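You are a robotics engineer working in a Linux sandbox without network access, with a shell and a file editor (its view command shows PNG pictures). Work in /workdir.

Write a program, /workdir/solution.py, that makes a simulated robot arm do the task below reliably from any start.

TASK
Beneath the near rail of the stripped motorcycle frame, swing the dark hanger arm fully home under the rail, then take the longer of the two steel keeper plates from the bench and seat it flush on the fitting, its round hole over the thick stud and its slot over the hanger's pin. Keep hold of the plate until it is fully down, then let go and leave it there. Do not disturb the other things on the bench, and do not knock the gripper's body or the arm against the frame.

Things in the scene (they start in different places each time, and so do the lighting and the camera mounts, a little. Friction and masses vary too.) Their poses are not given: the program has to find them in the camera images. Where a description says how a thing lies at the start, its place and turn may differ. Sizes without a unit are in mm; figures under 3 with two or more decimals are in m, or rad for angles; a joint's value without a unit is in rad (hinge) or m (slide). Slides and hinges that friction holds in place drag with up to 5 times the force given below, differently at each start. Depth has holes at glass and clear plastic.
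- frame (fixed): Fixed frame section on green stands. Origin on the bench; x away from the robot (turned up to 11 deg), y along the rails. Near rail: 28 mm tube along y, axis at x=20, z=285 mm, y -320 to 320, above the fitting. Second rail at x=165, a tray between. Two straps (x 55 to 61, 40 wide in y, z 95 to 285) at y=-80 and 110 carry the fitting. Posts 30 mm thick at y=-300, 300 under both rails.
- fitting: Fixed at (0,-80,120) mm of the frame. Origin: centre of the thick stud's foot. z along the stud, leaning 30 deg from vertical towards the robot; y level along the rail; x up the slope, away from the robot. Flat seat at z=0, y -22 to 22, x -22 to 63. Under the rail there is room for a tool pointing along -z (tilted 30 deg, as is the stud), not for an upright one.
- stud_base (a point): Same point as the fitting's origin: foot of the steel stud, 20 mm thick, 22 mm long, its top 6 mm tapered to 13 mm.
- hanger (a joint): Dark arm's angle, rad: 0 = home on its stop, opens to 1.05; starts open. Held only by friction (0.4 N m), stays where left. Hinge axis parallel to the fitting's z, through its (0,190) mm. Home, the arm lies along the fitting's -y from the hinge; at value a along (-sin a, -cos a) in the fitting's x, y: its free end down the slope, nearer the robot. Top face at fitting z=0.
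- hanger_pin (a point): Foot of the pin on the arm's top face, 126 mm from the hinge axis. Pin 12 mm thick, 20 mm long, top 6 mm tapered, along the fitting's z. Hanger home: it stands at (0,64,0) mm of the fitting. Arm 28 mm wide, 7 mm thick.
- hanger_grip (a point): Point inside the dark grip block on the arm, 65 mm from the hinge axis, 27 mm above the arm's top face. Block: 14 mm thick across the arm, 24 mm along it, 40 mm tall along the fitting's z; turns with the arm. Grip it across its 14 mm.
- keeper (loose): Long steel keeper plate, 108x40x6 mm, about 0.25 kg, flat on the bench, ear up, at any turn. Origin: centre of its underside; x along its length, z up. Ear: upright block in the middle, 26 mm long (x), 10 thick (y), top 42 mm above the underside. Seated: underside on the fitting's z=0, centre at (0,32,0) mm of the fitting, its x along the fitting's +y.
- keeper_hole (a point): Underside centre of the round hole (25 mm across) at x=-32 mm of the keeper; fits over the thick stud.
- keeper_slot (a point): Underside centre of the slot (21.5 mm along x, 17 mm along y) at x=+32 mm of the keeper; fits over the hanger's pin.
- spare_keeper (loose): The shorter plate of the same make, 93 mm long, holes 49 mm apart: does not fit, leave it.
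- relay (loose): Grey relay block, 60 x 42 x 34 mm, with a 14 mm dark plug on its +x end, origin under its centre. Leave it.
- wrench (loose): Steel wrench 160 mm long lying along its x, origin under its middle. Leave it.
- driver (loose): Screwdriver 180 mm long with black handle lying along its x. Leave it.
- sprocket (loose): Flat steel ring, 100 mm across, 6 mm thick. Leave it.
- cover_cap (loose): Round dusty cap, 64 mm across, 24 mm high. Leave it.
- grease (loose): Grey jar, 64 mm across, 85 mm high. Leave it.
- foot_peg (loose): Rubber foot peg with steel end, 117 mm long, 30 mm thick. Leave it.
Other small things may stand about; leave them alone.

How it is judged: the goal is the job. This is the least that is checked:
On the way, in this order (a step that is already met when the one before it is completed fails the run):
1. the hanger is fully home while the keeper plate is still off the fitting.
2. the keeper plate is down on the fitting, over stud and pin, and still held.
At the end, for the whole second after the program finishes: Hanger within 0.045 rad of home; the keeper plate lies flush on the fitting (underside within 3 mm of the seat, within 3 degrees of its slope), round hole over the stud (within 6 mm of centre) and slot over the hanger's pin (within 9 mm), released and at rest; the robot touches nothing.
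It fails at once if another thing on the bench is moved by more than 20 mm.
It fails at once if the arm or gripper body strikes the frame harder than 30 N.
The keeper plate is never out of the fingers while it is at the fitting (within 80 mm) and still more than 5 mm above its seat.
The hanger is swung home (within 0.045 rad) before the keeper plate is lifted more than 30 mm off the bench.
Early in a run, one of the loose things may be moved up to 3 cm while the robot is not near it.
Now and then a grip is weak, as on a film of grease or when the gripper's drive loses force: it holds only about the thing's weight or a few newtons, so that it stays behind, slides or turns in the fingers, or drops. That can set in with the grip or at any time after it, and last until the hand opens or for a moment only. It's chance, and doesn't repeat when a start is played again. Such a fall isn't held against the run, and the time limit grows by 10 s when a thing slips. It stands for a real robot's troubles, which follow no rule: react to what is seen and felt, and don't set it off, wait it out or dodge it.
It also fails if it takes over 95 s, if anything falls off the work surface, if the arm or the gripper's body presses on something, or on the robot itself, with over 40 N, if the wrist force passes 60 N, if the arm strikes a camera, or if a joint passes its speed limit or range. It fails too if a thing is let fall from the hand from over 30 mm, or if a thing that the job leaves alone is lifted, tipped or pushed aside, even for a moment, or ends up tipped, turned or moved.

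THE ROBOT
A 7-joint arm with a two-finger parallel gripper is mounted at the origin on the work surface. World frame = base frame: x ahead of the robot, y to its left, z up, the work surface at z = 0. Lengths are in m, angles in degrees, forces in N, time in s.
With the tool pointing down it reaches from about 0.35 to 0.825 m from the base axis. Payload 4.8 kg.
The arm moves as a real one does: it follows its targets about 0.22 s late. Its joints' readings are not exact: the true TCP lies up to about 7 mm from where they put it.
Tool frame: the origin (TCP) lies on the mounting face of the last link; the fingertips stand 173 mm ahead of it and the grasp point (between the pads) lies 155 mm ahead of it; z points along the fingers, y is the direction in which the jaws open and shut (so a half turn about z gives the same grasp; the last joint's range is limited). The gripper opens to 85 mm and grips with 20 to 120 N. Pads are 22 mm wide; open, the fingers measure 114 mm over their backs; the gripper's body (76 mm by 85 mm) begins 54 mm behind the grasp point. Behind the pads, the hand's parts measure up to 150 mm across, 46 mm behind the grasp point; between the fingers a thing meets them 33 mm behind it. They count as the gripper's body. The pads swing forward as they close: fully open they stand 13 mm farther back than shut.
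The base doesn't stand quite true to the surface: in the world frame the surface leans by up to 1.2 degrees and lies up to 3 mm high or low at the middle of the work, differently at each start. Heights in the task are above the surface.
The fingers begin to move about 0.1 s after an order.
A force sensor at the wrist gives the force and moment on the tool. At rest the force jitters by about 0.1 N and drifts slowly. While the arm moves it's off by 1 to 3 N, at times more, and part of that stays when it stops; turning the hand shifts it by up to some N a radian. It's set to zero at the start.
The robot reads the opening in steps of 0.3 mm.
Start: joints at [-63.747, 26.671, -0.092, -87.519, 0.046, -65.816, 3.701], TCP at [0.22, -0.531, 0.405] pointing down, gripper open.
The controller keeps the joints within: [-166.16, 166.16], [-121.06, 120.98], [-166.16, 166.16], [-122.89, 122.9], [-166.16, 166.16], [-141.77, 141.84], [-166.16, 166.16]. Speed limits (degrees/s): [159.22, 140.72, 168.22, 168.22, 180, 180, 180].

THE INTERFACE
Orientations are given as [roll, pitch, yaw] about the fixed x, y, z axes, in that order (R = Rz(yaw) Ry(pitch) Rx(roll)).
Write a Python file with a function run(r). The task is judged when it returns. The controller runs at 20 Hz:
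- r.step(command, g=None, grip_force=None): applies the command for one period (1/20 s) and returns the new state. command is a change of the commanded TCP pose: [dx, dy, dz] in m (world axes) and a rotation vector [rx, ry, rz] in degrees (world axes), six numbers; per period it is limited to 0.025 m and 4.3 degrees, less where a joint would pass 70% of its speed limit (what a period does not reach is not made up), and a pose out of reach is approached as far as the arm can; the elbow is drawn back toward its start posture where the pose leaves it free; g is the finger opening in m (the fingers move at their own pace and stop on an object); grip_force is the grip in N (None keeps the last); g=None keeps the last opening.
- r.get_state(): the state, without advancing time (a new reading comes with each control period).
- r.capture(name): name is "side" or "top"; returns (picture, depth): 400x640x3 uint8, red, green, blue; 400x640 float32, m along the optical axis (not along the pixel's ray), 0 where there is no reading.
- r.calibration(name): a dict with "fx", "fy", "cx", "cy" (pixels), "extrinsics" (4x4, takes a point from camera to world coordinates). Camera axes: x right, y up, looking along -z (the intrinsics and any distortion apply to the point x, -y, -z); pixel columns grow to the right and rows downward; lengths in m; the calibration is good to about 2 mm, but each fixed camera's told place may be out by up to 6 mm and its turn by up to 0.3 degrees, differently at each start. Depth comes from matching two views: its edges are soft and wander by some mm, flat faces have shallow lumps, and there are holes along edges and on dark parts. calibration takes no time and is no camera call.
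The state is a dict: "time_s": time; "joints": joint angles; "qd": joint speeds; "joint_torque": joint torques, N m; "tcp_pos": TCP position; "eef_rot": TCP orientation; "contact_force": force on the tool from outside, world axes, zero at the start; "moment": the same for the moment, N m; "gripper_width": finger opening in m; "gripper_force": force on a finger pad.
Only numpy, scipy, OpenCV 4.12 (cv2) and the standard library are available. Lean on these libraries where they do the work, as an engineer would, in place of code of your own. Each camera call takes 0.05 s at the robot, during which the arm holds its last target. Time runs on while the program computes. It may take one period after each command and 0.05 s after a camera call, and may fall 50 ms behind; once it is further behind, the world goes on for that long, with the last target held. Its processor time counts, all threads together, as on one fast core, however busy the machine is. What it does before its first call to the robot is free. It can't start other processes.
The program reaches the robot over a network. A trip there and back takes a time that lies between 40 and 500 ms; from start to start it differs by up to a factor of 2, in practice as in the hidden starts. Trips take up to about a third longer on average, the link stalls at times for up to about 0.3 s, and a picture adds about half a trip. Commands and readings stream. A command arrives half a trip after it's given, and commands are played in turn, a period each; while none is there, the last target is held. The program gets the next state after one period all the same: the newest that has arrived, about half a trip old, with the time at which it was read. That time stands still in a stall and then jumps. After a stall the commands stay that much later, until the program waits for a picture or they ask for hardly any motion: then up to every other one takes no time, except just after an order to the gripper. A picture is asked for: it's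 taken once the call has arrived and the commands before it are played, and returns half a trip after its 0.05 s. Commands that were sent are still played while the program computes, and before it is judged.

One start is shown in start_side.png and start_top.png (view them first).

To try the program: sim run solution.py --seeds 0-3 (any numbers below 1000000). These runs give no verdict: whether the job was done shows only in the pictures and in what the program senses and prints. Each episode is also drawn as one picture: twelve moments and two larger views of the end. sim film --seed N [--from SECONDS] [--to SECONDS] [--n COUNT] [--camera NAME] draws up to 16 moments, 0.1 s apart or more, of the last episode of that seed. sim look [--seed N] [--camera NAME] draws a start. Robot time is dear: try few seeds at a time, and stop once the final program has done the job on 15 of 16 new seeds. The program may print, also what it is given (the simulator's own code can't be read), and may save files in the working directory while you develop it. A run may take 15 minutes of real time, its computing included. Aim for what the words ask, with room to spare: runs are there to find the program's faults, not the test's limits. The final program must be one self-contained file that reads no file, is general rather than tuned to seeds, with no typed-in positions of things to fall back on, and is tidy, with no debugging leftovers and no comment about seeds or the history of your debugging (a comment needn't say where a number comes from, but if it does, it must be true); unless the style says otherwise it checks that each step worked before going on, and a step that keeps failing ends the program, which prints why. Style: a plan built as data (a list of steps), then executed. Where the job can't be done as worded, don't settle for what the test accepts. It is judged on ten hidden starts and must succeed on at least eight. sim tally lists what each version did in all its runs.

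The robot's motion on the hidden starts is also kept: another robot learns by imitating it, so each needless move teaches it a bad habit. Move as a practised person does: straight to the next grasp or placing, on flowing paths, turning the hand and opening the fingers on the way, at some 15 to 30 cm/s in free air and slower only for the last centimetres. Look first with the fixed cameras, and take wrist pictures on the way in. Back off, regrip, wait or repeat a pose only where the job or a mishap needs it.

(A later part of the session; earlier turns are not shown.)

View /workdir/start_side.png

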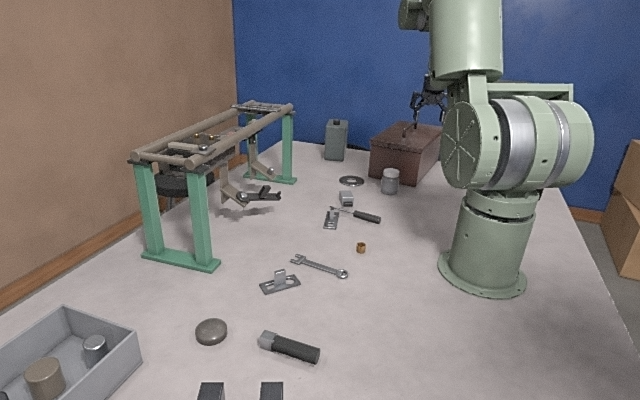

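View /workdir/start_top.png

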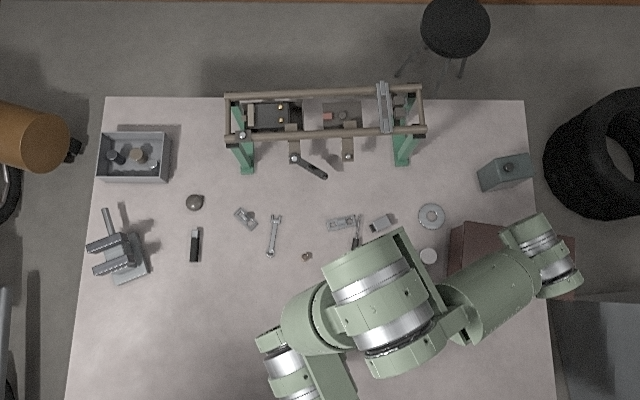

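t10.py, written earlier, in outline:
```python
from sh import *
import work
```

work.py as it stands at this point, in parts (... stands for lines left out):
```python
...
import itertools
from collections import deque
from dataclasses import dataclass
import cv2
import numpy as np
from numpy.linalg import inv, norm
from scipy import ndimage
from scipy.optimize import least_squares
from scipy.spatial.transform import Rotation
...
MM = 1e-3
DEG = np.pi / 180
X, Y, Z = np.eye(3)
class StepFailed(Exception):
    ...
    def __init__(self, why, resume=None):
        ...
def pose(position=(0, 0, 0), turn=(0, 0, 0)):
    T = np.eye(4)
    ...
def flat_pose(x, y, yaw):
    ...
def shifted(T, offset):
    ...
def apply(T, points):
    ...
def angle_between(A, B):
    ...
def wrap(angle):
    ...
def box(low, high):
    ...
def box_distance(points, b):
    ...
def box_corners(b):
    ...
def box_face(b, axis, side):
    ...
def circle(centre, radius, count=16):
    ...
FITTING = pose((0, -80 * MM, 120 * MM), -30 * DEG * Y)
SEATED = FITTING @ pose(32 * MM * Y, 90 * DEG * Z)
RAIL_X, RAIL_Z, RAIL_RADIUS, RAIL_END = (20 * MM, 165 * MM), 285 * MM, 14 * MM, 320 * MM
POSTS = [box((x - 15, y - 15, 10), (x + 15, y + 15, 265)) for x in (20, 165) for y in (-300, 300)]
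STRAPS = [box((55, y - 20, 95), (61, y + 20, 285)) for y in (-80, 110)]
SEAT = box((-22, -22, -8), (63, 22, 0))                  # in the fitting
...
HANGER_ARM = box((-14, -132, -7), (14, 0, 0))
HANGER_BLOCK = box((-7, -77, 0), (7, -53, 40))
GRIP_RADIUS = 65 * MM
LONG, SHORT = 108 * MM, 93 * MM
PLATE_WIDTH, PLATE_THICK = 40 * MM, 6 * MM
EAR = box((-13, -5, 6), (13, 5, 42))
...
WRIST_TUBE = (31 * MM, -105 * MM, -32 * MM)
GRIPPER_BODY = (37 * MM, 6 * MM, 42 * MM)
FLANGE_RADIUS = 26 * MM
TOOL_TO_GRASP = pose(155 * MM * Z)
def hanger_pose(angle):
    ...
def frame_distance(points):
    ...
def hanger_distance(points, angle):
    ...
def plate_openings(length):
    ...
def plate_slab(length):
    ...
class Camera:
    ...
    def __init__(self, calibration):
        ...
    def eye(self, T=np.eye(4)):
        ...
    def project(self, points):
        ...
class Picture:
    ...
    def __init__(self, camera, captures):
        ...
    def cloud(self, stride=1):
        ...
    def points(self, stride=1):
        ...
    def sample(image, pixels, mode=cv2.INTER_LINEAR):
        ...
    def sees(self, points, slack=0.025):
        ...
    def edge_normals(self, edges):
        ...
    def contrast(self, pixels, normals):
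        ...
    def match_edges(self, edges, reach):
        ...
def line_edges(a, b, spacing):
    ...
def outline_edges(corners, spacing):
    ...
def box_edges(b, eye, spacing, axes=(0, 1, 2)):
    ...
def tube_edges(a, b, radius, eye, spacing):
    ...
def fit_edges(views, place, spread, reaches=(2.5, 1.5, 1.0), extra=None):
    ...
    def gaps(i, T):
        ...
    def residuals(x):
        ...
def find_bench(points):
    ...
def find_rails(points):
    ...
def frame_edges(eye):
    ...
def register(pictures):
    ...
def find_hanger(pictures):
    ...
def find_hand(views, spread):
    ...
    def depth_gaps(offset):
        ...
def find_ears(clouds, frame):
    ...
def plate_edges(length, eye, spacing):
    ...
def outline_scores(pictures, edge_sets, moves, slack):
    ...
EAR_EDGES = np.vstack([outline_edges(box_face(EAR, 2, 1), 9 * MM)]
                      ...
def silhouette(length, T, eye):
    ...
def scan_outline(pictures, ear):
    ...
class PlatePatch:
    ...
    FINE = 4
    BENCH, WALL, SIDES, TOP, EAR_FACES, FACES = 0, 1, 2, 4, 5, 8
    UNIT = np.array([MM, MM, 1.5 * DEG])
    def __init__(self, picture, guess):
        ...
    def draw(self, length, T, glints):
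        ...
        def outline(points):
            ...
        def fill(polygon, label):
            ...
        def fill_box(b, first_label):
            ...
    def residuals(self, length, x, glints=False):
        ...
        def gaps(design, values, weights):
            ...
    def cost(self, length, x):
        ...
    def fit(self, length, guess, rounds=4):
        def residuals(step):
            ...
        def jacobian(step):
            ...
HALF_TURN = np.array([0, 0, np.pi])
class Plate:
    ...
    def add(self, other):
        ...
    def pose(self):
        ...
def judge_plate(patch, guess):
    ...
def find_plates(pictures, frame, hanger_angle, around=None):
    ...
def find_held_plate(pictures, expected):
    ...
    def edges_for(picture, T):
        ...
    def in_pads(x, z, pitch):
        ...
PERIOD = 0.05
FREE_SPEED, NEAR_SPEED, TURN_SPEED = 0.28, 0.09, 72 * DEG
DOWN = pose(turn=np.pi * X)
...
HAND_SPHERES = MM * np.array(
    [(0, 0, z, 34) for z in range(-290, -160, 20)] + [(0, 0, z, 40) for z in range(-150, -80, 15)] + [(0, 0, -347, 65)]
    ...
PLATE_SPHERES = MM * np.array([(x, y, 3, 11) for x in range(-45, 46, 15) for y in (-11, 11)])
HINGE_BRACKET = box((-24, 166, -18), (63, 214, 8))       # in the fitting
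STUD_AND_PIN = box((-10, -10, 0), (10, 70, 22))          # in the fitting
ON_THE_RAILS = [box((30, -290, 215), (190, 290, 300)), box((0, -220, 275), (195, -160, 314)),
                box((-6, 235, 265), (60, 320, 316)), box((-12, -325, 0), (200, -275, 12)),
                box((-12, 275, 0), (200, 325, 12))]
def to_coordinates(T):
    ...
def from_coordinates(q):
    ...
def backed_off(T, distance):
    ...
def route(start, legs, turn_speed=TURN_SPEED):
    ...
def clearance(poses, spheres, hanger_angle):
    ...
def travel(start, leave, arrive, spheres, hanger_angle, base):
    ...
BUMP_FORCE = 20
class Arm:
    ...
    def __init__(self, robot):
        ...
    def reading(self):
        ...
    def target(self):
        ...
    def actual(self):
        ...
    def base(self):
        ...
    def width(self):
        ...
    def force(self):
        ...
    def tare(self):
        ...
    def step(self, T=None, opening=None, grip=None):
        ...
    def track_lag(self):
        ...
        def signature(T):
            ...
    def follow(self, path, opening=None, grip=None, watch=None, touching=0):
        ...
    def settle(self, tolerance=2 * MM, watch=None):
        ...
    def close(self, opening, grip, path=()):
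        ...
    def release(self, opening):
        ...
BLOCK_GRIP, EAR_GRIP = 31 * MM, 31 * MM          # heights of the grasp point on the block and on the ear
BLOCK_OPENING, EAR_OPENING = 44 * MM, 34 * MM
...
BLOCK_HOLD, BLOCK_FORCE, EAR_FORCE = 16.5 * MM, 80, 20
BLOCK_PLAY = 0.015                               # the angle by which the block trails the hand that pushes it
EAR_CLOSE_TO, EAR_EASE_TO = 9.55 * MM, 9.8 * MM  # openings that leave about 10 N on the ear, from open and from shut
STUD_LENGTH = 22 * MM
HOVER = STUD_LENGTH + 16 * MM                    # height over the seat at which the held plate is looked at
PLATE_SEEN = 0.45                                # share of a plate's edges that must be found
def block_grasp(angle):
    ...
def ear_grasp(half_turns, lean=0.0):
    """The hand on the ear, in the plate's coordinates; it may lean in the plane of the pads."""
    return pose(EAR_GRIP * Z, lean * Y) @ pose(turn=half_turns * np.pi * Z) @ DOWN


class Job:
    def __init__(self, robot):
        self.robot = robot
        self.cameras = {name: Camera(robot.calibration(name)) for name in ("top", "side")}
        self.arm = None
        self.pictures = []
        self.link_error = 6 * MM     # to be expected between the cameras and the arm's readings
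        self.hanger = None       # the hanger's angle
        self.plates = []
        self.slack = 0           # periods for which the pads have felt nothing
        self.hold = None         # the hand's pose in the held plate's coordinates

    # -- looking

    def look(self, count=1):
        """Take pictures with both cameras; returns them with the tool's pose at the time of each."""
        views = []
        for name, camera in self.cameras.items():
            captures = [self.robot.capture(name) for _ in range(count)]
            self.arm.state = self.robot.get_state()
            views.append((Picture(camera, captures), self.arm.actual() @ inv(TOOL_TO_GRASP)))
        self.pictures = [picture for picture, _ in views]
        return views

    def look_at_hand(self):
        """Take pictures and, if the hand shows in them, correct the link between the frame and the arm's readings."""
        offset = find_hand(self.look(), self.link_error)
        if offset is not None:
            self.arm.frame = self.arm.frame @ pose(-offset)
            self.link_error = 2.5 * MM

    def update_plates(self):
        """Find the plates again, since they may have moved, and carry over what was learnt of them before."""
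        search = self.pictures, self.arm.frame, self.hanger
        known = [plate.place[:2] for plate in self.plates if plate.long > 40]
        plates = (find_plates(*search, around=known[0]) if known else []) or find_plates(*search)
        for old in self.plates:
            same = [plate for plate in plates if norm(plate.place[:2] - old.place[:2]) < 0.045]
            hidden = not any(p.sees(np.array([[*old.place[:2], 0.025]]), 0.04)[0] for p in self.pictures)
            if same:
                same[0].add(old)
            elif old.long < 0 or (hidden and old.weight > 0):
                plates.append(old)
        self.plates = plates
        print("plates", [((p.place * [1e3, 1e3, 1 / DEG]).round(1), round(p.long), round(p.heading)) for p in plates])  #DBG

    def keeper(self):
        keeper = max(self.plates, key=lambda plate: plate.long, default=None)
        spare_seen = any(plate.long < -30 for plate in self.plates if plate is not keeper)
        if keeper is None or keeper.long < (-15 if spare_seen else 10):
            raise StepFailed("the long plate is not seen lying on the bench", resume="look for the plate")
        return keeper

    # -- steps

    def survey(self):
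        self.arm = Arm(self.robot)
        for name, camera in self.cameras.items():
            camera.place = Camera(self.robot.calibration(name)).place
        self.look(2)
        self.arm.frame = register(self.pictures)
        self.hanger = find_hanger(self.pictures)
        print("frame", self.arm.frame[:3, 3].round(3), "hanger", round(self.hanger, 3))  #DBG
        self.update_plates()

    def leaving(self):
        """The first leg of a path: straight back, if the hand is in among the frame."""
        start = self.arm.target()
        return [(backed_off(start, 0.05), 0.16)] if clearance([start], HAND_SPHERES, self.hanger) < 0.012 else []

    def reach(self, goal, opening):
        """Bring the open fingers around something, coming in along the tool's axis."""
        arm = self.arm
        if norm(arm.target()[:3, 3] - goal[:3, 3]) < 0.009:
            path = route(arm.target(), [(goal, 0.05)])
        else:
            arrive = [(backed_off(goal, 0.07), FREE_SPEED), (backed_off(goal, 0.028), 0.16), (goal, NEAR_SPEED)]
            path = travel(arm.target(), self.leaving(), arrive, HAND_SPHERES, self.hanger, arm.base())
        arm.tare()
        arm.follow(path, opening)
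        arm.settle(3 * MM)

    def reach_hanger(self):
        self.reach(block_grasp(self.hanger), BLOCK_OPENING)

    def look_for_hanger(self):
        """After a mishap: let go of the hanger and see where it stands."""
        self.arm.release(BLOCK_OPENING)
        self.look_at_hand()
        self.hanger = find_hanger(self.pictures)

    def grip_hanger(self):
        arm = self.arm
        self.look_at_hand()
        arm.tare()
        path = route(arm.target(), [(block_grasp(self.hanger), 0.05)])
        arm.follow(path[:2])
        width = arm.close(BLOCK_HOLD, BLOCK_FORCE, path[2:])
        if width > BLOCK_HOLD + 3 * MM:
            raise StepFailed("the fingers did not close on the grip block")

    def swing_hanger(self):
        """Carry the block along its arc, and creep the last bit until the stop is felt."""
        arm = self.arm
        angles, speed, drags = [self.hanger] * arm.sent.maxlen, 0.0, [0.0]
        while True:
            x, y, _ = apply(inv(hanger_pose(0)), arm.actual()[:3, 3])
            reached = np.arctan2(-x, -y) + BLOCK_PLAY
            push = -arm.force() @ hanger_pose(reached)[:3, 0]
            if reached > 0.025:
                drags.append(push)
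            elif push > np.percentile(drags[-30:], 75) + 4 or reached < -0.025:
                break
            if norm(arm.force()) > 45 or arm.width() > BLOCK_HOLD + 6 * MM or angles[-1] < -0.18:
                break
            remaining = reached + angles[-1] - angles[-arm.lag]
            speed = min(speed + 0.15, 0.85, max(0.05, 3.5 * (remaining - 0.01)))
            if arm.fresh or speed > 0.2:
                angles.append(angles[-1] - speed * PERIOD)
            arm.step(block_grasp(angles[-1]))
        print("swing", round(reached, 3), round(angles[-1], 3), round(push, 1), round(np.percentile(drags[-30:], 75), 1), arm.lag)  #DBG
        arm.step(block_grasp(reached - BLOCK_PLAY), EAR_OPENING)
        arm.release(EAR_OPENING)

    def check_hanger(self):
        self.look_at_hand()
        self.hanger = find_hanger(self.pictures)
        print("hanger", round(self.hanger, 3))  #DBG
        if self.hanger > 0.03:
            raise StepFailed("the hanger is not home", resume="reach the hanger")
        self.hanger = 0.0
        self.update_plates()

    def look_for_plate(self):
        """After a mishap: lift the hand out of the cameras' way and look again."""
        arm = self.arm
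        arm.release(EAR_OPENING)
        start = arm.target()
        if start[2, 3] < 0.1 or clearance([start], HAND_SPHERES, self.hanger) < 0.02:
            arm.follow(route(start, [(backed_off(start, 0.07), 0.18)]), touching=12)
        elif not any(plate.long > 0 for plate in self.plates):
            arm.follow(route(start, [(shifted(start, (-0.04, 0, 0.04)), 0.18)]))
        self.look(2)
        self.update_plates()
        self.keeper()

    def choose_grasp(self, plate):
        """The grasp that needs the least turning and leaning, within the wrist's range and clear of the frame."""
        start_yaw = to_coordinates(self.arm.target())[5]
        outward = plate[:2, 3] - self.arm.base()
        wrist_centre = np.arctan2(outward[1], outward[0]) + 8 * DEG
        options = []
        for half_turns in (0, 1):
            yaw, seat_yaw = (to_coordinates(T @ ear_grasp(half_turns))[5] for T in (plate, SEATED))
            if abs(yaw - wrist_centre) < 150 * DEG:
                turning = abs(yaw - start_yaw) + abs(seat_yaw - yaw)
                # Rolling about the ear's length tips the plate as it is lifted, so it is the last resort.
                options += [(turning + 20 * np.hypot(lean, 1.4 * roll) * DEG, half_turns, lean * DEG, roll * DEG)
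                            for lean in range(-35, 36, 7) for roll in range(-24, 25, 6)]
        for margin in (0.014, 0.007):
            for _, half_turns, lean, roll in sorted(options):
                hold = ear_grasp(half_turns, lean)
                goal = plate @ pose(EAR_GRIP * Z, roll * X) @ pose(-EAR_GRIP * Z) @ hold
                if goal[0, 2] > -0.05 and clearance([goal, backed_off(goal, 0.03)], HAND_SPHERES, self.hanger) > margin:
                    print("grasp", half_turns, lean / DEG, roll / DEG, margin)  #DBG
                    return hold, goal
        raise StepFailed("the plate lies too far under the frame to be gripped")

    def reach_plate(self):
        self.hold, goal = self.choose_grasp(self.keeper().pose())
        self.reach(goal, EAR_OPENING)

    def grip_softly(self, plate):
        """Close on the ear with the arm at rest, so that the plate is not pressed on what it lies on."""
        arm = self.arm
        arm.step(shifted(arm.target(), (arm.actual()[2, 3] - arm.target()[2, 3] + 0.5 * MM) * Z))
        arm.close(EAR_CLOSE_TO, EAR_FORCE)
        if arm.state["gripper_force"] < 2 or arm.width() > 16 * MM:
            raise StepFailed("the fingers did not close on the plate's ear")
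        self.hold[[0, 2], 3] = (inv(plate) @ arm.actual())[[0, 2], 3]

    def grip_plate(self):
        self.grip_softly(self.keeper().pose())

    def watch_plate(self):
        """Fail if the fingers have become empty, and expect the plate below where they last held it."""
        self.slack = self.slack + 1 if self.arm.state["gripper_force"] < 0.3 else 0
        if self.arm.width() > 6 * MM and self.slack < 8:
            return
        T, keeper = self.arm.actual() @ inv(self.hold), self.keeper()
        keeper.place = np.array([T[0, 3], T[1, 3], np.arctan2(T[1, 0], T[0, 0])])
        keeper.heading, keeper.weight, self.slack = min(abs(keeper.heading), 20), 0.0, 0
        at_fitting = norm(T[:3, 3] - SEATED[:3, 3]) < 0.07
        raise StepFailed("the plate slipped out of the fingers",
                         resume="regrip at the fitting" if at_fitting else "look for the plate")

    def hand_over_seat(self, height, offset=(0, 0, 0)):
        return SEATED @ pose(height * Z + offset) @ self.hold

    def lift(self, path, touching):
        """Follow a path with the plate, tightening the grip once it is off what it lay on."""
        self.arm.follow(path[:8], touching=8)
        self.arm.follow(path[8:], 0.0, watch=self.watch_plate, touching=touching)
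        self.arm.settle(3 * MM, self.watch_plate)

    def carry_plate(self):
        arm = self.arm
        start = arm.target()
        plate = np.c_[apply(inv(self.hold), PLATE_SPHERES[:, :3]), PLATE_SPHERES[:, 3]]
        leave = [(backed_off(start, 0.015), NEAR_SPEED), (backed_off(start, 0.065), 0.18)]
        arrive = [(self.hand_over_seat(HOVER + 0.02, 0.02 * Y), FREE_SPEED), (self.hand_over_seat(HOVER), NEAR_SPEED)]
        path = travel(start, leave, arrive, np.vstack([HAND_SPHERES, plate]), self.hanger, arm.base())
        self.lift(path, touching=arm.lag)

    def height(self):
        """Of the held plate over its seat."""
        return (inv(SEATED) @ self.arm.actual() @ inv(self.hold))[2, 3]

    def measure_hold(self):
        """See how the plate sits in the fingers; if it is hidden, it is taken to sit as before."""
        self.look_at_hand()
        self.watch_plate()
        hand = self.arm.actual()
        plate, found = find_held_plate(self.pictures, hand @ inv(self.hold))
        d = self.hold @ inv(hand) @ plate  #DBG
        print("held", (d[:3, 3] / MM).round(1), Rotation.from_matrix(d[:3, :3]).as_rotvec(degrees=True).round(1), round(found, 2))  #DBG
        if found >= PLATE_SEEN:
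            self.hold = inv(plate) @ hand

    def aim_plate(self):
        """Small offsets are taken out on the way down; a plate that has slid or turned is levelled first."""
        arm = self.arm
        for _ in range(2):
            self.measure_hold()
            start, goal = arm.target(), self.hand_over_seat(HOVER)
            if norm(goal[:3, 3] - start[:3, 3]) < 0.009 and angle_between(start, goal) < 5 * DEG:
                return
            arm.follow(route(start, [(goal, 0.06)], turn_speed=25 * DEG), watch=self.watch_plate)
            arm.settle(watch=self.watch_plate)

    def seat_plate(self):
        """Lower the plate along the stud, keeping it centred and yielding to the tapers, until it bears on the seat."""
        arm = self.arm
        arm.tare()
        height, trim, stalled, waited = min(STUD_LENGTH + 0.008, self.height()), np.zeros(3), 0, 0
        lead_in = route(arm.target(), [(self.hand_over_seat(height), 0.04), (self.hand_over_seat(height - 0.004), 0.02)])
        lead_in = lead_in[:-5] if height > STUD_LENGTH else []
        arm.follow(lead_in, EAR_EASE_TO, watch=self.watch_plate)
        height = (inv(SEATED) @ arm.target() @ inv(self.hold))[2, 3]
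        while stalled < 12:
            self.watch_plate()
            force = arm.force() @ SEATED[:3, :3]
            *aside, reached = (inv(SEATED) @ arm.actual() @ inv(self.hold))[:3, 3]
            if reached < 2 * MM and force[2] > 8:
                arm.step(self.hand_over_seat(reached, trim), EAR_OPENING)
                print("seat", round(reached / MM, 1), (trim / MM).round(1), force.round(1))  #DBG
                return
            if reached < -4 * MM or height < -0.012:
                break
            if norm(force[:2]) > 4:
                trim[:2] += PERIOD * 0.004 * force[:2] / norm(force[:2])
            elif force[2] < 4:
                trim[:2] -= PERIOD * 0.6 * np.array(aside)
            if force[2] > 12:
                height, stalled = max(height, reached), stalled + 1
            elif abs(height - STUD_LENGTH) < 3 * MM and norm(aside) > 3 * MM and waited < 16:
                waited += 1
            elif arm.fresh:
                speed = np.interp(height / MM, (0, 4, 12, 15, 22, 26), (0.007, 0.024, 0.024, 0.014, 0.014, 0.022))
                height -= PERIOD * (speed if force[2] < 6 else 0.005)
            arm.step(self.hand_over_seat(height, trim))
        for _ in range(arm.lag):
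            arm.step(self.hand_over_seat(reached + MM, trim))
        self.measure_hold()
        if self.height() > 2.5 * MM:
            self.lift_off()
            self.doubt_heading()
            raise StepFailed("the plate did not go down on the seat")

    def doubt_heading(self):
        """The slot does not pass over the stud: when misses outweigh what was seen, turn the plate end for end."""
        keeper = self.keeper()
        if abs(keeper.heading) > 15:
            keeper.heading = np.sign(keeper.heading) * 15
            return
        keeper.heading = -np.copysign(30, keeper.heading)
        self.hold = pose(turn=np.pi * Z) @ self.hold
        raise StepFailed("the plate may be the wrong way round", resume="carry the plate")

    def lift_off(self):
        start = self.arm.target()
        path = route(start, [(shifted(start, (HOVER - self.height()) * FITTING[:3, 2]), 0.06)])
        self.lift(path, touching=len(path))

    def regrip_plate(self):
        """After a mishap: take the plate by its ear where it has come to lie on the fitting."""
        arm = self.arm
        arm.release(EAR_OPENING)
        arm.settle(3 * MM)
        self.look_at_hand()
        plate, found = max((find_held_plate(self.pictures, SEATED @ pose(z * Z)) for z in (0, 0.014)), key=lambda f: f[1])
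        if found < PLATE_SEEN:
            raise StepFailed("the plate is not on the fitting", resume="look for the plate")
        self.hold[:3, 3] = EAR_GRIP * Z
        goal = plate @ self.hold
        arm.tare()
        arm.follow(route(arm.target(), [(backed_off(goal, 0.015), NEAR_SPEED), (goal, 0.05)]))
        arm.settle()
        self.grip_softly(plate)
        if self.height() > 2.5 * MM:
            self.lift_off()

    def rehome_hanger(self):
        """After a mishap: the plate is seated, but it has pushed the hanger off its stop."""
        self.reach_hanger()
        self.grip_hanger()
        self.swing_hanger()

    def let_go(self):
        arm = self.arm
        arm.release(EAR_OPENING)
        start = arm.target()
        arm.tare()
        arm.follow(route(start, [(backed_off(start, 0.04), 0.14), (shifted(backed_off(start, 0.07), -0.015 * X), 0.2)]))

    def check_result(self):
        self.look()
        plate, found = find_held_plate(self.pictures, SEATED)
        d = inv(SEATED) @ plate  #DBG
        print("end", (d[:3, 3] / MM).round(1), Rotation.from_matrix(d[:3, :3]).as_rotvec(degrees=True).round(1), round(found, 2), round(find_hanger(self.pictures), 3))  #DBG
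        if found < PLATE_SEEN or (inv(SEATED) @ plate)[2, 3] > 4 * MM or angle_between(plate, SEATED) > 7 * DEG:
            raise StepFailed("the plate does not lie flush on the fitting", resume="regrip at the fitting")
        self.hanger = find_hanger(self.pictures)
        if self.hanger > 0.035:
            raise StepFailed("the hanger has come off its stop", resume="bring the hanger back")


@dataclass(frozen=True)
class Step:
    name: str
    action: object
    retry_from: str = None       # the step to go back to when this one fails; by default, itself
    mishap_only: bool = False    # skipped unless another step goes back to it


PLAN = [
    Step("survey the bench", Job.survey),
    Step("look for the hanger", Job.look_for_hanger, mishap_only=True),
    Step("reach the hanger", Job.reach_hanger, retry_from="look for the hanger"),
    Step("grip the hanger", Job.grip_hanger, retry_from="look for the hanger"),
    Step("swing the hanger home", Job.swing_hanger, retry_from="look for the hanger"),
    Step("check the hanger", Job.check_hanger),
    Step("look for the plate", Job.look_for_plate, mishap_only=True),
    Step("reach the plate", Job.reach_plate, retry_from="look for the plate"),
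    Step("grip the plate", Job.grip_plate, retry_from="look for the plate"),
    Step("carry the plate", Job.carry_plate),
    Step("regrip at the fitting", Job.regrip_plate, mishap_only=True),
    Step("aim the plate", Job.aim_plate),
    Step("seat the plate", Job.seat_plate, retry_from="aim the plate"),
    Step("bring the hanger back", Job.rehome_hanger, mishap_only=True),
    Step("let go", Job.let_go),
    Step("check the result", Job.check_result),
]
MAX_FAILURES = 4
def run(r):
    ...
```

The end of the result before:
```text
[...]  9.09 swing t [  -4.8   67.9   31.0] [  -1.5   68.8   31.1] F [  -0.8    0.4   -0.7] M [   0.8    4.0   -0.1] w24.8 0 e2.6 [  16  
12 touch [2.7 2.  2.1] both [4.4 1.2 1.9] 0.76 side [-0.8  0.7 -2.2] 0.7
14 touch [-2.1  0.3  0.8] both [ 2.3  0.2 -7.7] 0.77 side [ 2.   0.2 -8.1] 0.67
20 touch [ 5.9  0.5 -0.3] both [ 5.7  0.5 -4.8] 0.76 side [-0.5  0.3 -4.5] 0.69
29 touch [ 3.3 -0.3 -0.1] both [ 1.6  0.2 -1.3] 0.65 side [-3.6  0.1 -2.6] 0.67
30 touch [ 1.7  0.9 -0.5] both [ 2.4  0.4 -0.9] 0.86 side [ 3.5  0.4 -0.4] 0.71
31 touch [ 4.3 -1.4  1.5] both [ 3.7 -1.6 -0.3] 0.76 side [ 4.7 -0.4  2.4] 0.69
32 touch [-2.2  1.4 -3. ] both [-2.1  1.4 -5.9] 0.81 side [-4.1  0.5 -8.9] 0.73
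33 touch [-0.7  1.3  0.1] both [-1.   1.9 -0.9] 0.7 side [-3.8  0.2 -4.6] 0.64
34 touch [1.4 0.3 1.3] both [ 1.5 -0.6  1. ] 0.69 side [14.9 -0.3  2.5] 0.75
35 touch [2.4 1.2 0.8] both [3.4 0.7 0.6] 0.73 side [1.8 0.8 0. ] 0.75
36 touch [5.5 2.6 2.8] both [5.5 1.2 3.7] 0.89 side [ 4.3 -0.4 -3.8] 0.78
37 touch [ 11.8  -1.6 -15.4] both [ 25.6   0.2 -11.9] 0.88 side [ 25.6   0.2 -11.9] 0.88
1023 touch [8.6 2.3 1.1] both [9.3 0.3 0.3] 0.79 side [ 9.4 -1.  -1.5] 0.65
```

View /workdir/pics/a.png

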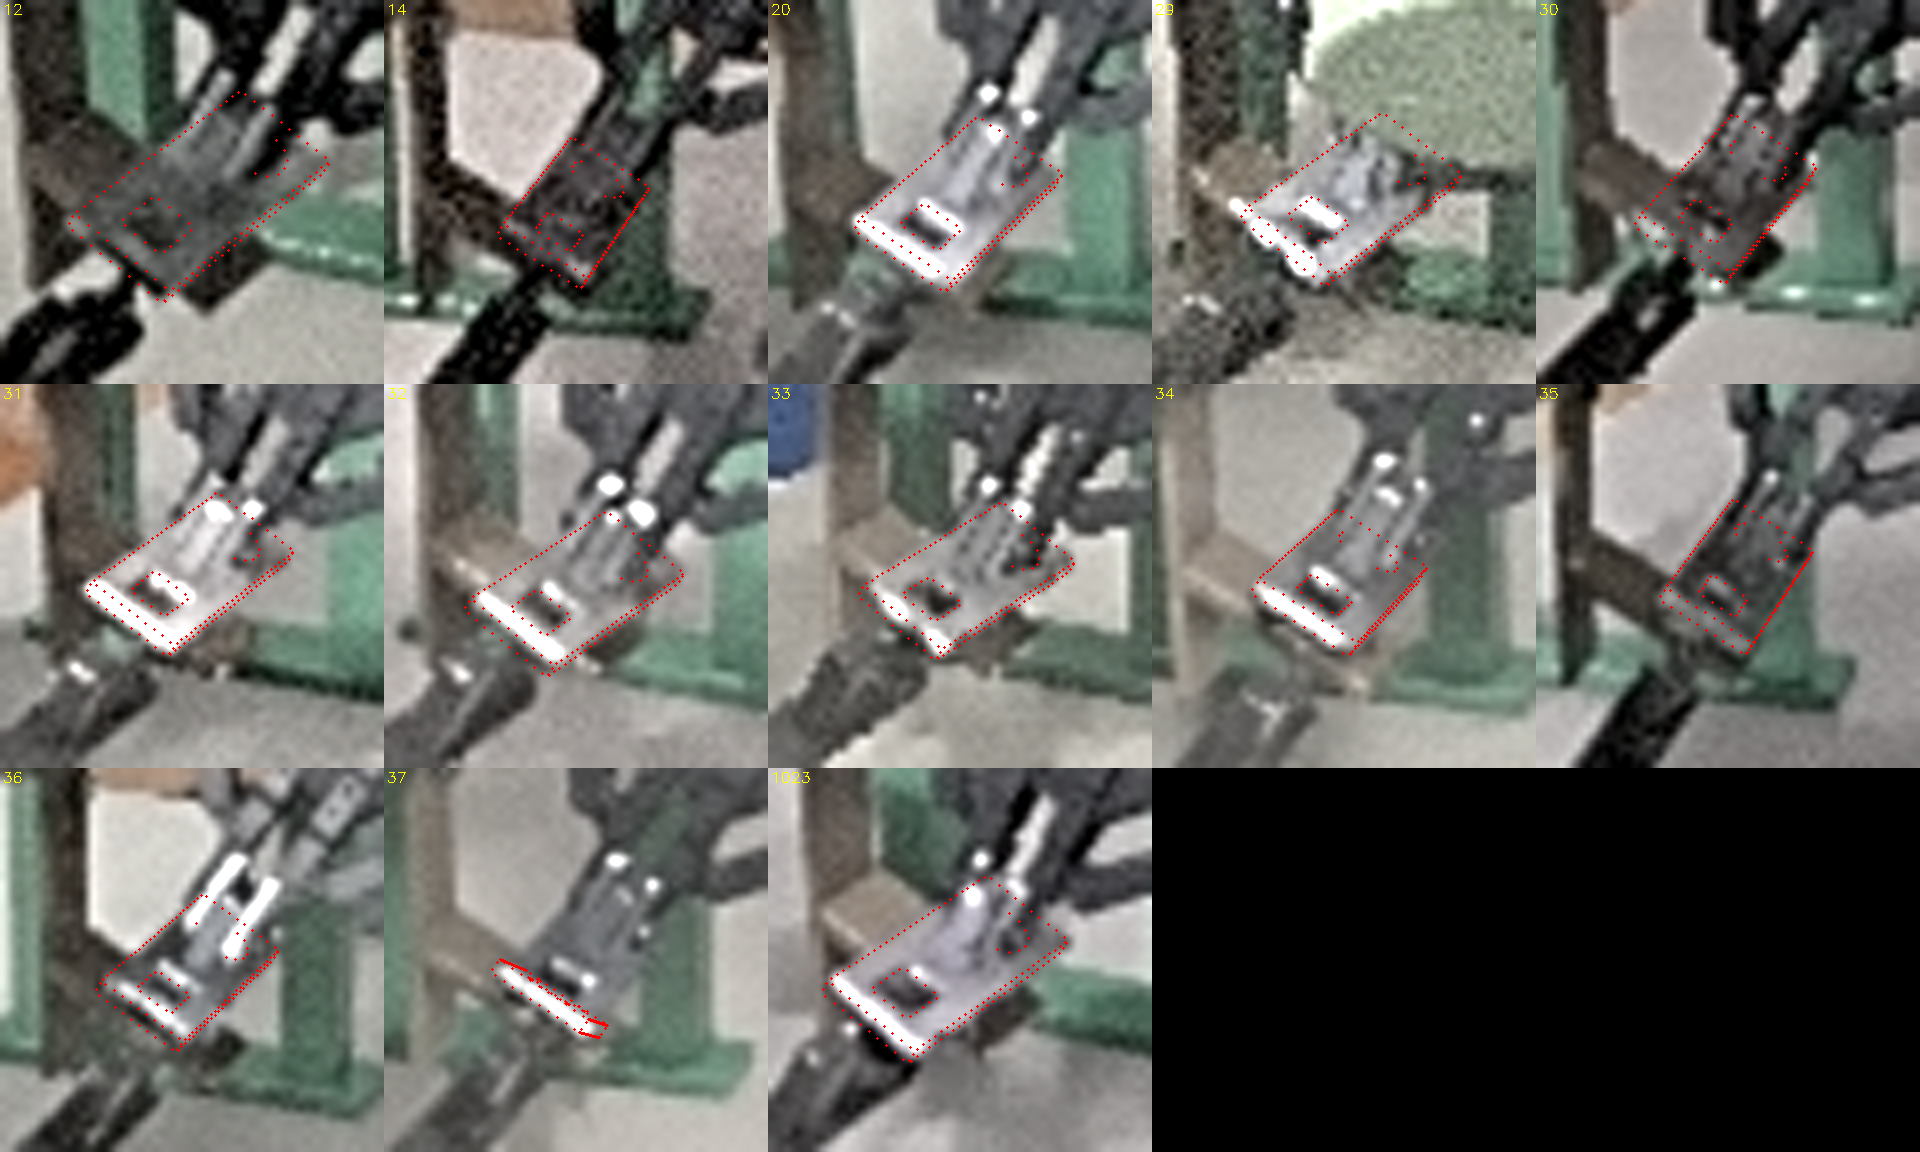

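```bash
cd /workdir; cat > t11.py <<'E'
from t10 import *
pts=np.array([(x,y,6) for x in (22,28,34,40,46) for y in (-13,13)]+[(47,y,6) for y in (-6,0,6)])*MM
ear=np.array([(13,0,z) for z in (12,18,24)])*MM
for seed,ps,exp,true in cases():
    T=exp@pose(true*MM);r=[]
    for p in ps:
      for Q in (pts,pts*[-1,1,1],ear):
        px,dd=p.camera.project(apply(T,Q));m=p.sample(p.depth,px[None],cv2.INTER_NEAREST)[0];g=(m-dd)[(m>0)&(abs(m-dd)<.04)]*1e3
        r.append(f'{np.median(g):5.1f}/{len(g):2d}' if len(g) else '    -   ')
    print(seed,*r)
import work
src=open('work.py').read()
for seed in (12,14,20,29,30,31,32,33,34,35,36,37,1023):
    d,P=pics(seed);o=[]
    for nm in ('grip the hanger','check the hanger','aim the plate'):
        ps=[(p,s) for name,n,p,s in P if name==nm][:2]
        fr=[l for l in d['log'] if l[0]['time_s']>ps[1][1]['time_s']+.3][0][2]
        rd=lambda s:inv(fr)@pose(s['tcp_pos'],Rotation.from_euler('xyz',s['eef_rot'],degrees=True).as_rotvec())
        V=[]
        for p,s in ps:
            tool=rd(s);eye=p.camera.eye(tool);V.append((p,apply(inv(rd(ps[1][1]))@tool,np.vstack([tube_edges(z0*Z,z1*Z,r,eye,4*MM) for r,z0,z1 in (WRIST_TUBE,GRIPPER_BODY)]))))
        ref=rd(ps[1][1]);x,f=fit_edges(V,lambda x:ref@pose(np.r_[x,0]),[5*MM]*2,(2,1))
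        if f[0]<.4: continue
        tool=ref@pose(np.r_[x,0]);p=ps[1][0];eye=p.camera.eye(tool);local=apply(inv(tool),p.points());g=[]
        for radius,z0,z1 in (WRIST_TUBE,GRIPPER_BODY):
            near=local[(local[:,2]>z0+.008)&(local[:,2]<z1-.008)&(abs(np.hypot(local[:,0],local[:,1])-radius)<.02)&(abs(local[:,:2]@[eye[1],-eye[0]])<.65*radius*norm(eye[:2]))]
            g.append(np.median(norm(near[:,:2],axis=1)-radius)*1e3 if len(near) else np.nan)
        o.append((np.array(g),ref[:3,:2]@x*1e3))
    print(seed,*o)
E
python3 t11.py | sed 's/array//g'
```

```text
12   7.1/ 8  14.4/11     -     10.0/13  16.0/ 5   7.8/ 3
14     -     -9.6/ 2     -     19.1/ 7 -27.4/ 2  -4.3/ 3
20   4.1/13   2.2/ 9  -1.5/ 3  10.0/13  -9.2/ 8  11.7/ 3
29 -38.9/ 1   8.1/13     -      6.3/11 -11.2/ 1   1.0/ 3
30   8.9/ 6   4.2/ 6     -      9.0/12 -31.6/ 5   2.4/ 3
31     -      4.2/ 7     -     17.5/13 -26.1/ 5   4.2/ 3
32   9.2/10   6.2/11     -      9.9/11  -1.8/ 4   4.5/ 3
33 -10.0/ 1   1.8/ 8     -     12.6/11  11.6/ 3  -0.1/ 3
34   9.9/11  -0.5/ 9     -     10.4/12 -12.6/ 6   3.6/ 3
35     -        -        -     11.9/13 -26.1/ 8   7.9/ 3
36  16.1/10     -     -5.6/ 3  16.9/10   0.5/ 2   9.3/ 3
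37     -        -        -     11.9/ 3 -20.7/ 9  13.8/ 2
1023  13.4/11   7.0/ 9 -37.1/ 1  22.2/10   5.5/ 6   4.2/ 3
12 (([-5.6, -4.8]), ([-1.7,  4.8, -1.6])) (([-3.1, -2. ]), ([-0.6,  1.9, -0.8]))
14 (([-1., -2.]), ([-0.5,  0.4, -0.3])) (([-0.4,  0.2]), ([ 0.1, -0.1,  0.1]))
20 (([-6.6, -4.7]), ([-1.4,  6.7, -1.8])) (([-3.3, -1.4]), ([-0.7,  2.1, -0.9])) (([-4.4, -4.9]), ([-0.5,  3.1, -0.3]))
29 (([9.4, 9.4]), ([ 2. , -9. ,  2.7])) (([1.2, 1.6]), ([ 0.1, -1. ,  0.3])) (([ nan, 12.2]), ([ -3. ,  18.3, -16.5]))
30 (([-1.4,  1.6]), ([-0. ,  0.7, -0.1])) (([1.5, 3.9]), ([ 0.1, -1.1,  0.3])) (([-1.2, -0.3]), ([-0.1,  0.4, -0.1]))
31 (([-0.4,  1.8]), ([ 0.1, -0.4,  0.2])) (([-2.2, -0.9]), ([-0.1,  0.9, -0.1]))
32 (([-2.4, -0.4]), ([-0.7,  1.4, -0.5])) (([-0.9,  1.3]), ([-0.1,  0.1, -0.1]))
33 (([-2.5, -2.2]), ([-0.9,  2.1, -0.7])) (([-4.2, -2.2]), ([-0.7,  2.2, -1. ])) (([-1.4,  1.7]), ([0. , 0.3, 0. ]))
34 (([4. , 5.2]), ([ 0.6, -3.4,  0.8])) (([10.6,  9.8]), ([  0.3, -10.5,   2.7]))
35
36 (([1. , 2.4]), ([ 0.1, -0.5,  0.1])) (([1.8, 1.1]), ([-0. , -0.4,  0.1])) (([-9.1, -7. ]), ([-2.7,  8.9,  2.4]))
37 (([-0.3,  0.3]), ([-0., -0.,  0.])) (([-0.5,  0. ]), ([ 0.1, -0.8,  0.3]))
1023 (([1.7, 1.8]), ([ 0.6, -1.8,  0.5])) (([6.2, 7.3]), ([ 1.5, -5.9,  2.3])) (([1.9, 0.8]), ([ 0.3, -0.5,  0.1]))
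```

```bash
cd /workdir; cat > t12.py <<'E'
from t10 import *
def edges_for(picture, T):
    eye = picture.camera.eye(T)
    lower = box_edges(plate_slab(LONG), eye, 4 * MM, axes=(0, 1))
    edges = np.vstack([plate_edges(LONG, eye, 4 * MM), lower[lower[:, 0, 2] < MM]])
    return edges[abs(edges[:, 0, 0]) > 0.016]
for seed,ps,exp,true in cases():
  for P in (ps,ps[1:]):
    ip=lambda x,z,pitch:exp@pose((x,0,z+EAR_GRIP),pitch*Y)@pose(-EAR_GRIP*Z)
    pitches=np.arange(-36,37,3)*DEG;slides=np.mgrid[-6:7,0:1,-10:4].reshape(3,-1).T*2*MM
    sets=[np.array([apply(ip(0,0,q),edges_for(p,exp)) for q in pitches]) for p in P]
    S=outline_scores(P,sets,slides@exp[:3,:3].T,.035)
    m=(abs(slides[:,2])<.001);h0=S[12][m];i,j=np.unravel_index(S.argmax(),S.shape)
    S2=S-.03*np.log1p((norm(slides,axis=1)/.008)**2+(pitches[:,None]/(6*DEG))**2);i2,j2=np.unravel_index(S2.argmax(),S.shape)
    print(seed,len(P),true,(h0*100).round().astype(int),'best',round(S.max()*100),slides[j,::2]*1e3,round(pitches[i]/DEG),'pen',round(S[i2,j2]*100),slides[j2,::2]*1e3,round(pitches[i2]/DEG),int(ps[1].rgb.mean()))
E
python3 t12.py
```

```text
12 2 [2.7 2.  2.1] [44 48 48 51 53 57 59 64 64 65 61 55 53] best 66 [4. 0.] -3 pen 66 [4. 2.] 0 72
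12 1 [2.7 2.  2.1] [49 52 52 53 48 54 57 57 55 56 54 54 54] best 61 [4. 4.] 18 pen 59 [ 0. -2.] 0 72
14 2 [-2.1  0.3  0.8] [55 55 55 55 54 55 58 58 58 61 60 62 61] best 66 [ 4. -8.] 6 pen 65 [ 2. -8.] 0 84
14 1 [-2.1  0.3  0.8] [59 59 59 59 58 57 57 57 58 61 62 62 62] best 68 [4. 6.] 36 pen 65 [ 2. -8.] 0 84
20 2 [ 5.9  0.5 -0.3] [48 49 53 54 55 55 56 61 65 65 63 61 58] best 67 [ 6. -2.] 3 pen 67 [ 4. -4.] 0 134
20 1 [ 5.9  0.5 -0.3] [51 54 56 57 57 58 60 63 64 63 60 65 64] best 67 [ 0. -6.] 0 pen 67 [ 0. -6.] 0 134
29 2 [ 3.3 -0.3 -0.1] [47 51 52 53 55 59 63 63 62 60 61 60 61] best 64 [ 0. -2.] -3 pen 64 [ 0. -2.] -3 85
29 1 [ 3.3 -0.3 -0.1] [58 61 61 60 63 66 67 66 65 63 65 63 62] best 69 [6. 4.] 9 pen 69 [-4. -2.] 0 85
30 2 [ 1.7  0.9 -0.5] [51 53 55 56 56 56 62 64 65 64 59 60 61] best 65 [ 6. -4.] 3 pen 65 [4. 0.] 0 125
30 1 [ 1.7  0.9 -0.5] [54 56 56 56 57 58 58 60 61 61 59 57 60] best 66 [ 12. -20.] 15 pen 62 [ 4. -2.] -3 125
31 2 [ 4.3 -1.4  1.5] [52 54 54 57 60 63 66 63 68 66 64 65 64] best 68 [ 12. -20.] -33 pen 68 [2. 0.] -3 127
31 1 [ 4.3 -1.4  1.5] [58 60 59 61 64 67 67 63 68 68 67 65 65] best 70 [8. 2.] 0 pen 69 [4. 2.] -3 127
32 2 [-2.2  1.4 -3. ] [48 48 46 53 58 60 60 55 55 58 58 57 54] best 63 [-4. -8.] -3 pen 63 [ 0. -4.] 0 126
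32 1 [-2.2  1.4 -3. ] [45 46 44 47 50 53 54 50 53 55 54 51 50] best 64 [ 12. -20.] -30 pen 62 [-4. -8.] -3 126
33 2 [-0.7  1.3  0.1] [48 48 48 52 56 59 59 58 55 56 56 55 53] best 62 [ 12. -20.] -36 pen 61 [-2. -2.] 0 125
33 1 [-0.7  1.3  0.1] [55 55 56 59 60 61 62 63 62 59 57 55 52] best 68 [-6. -6.] 0 pen 68 [-4. -4.] 0 125
34 2 [1.4 0.3 1.3] [39 42 44 45 46 47 51 54 51 48 47 44 47] best 55 [2. 4.] 0 pen 54 [2. 0.] 0 138
34 1 [1.4 0.3 1.3] [43 48 48 51 51 48 49 52 51 52 51 49 49] best 60 [10.  2.] -9 pen 60 [10.  2.] -9 138
35 2 [2.4 1.2 0.8] [54 55 54 55 55 58 58 59 60 58 55 54 56] best 62 [8. 4.] 3 pen 60 [4. 0.] 0 127
35 1 [2.4 1.2 0.8] [59 59 59 59 59 61 60 62 61 59 56 57 59] best 63 [-12.  -4.] 12 pen 62 [2. 0.] 0 127
36 2 [5.5 2.6 2.8] [51 52 54 58 58 57 56 63 65 65 64 61 57] best 67 [4. 0.] -3 pen 67 [4. 0.] -3 131
36 1 [5.5 2.6 2.8] [53 54 53 58 59 60 60 59 61 61 62 63 63] best 67 [ 12. -18.] -27 pen 63 [ 4. -4.] 0 131
37 2 [ 11.8  -1.6 -15.4] [42 46 49 51 51 51 48 50 51 51 51 51 49] best 70 [ 12. -16.] -27 pen 70 [ 12. -16.] -27 132
37 1 [ 11.8  -1.6 -15.4] [42 46 49 51 51 51 48 50 51 51 51 51 49] best 70 [ 12. -16.] -27 pen 70 [ 12. -16.] -27 132
1023 2 [8.6 2.3 1.1] [48 48 50 51 54 55 56 57 58 61 62 64 62] best 64 [10.  0.] 0 pen 64 [10.  0.] 0 135
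1023 1 [8.6 2.3 1.1] [51 52 53 54 55 56 55 59 62 63 60 66 65] best 66 [10.  0.] 0 pen 65 [ 8. -2.] 0 135
```

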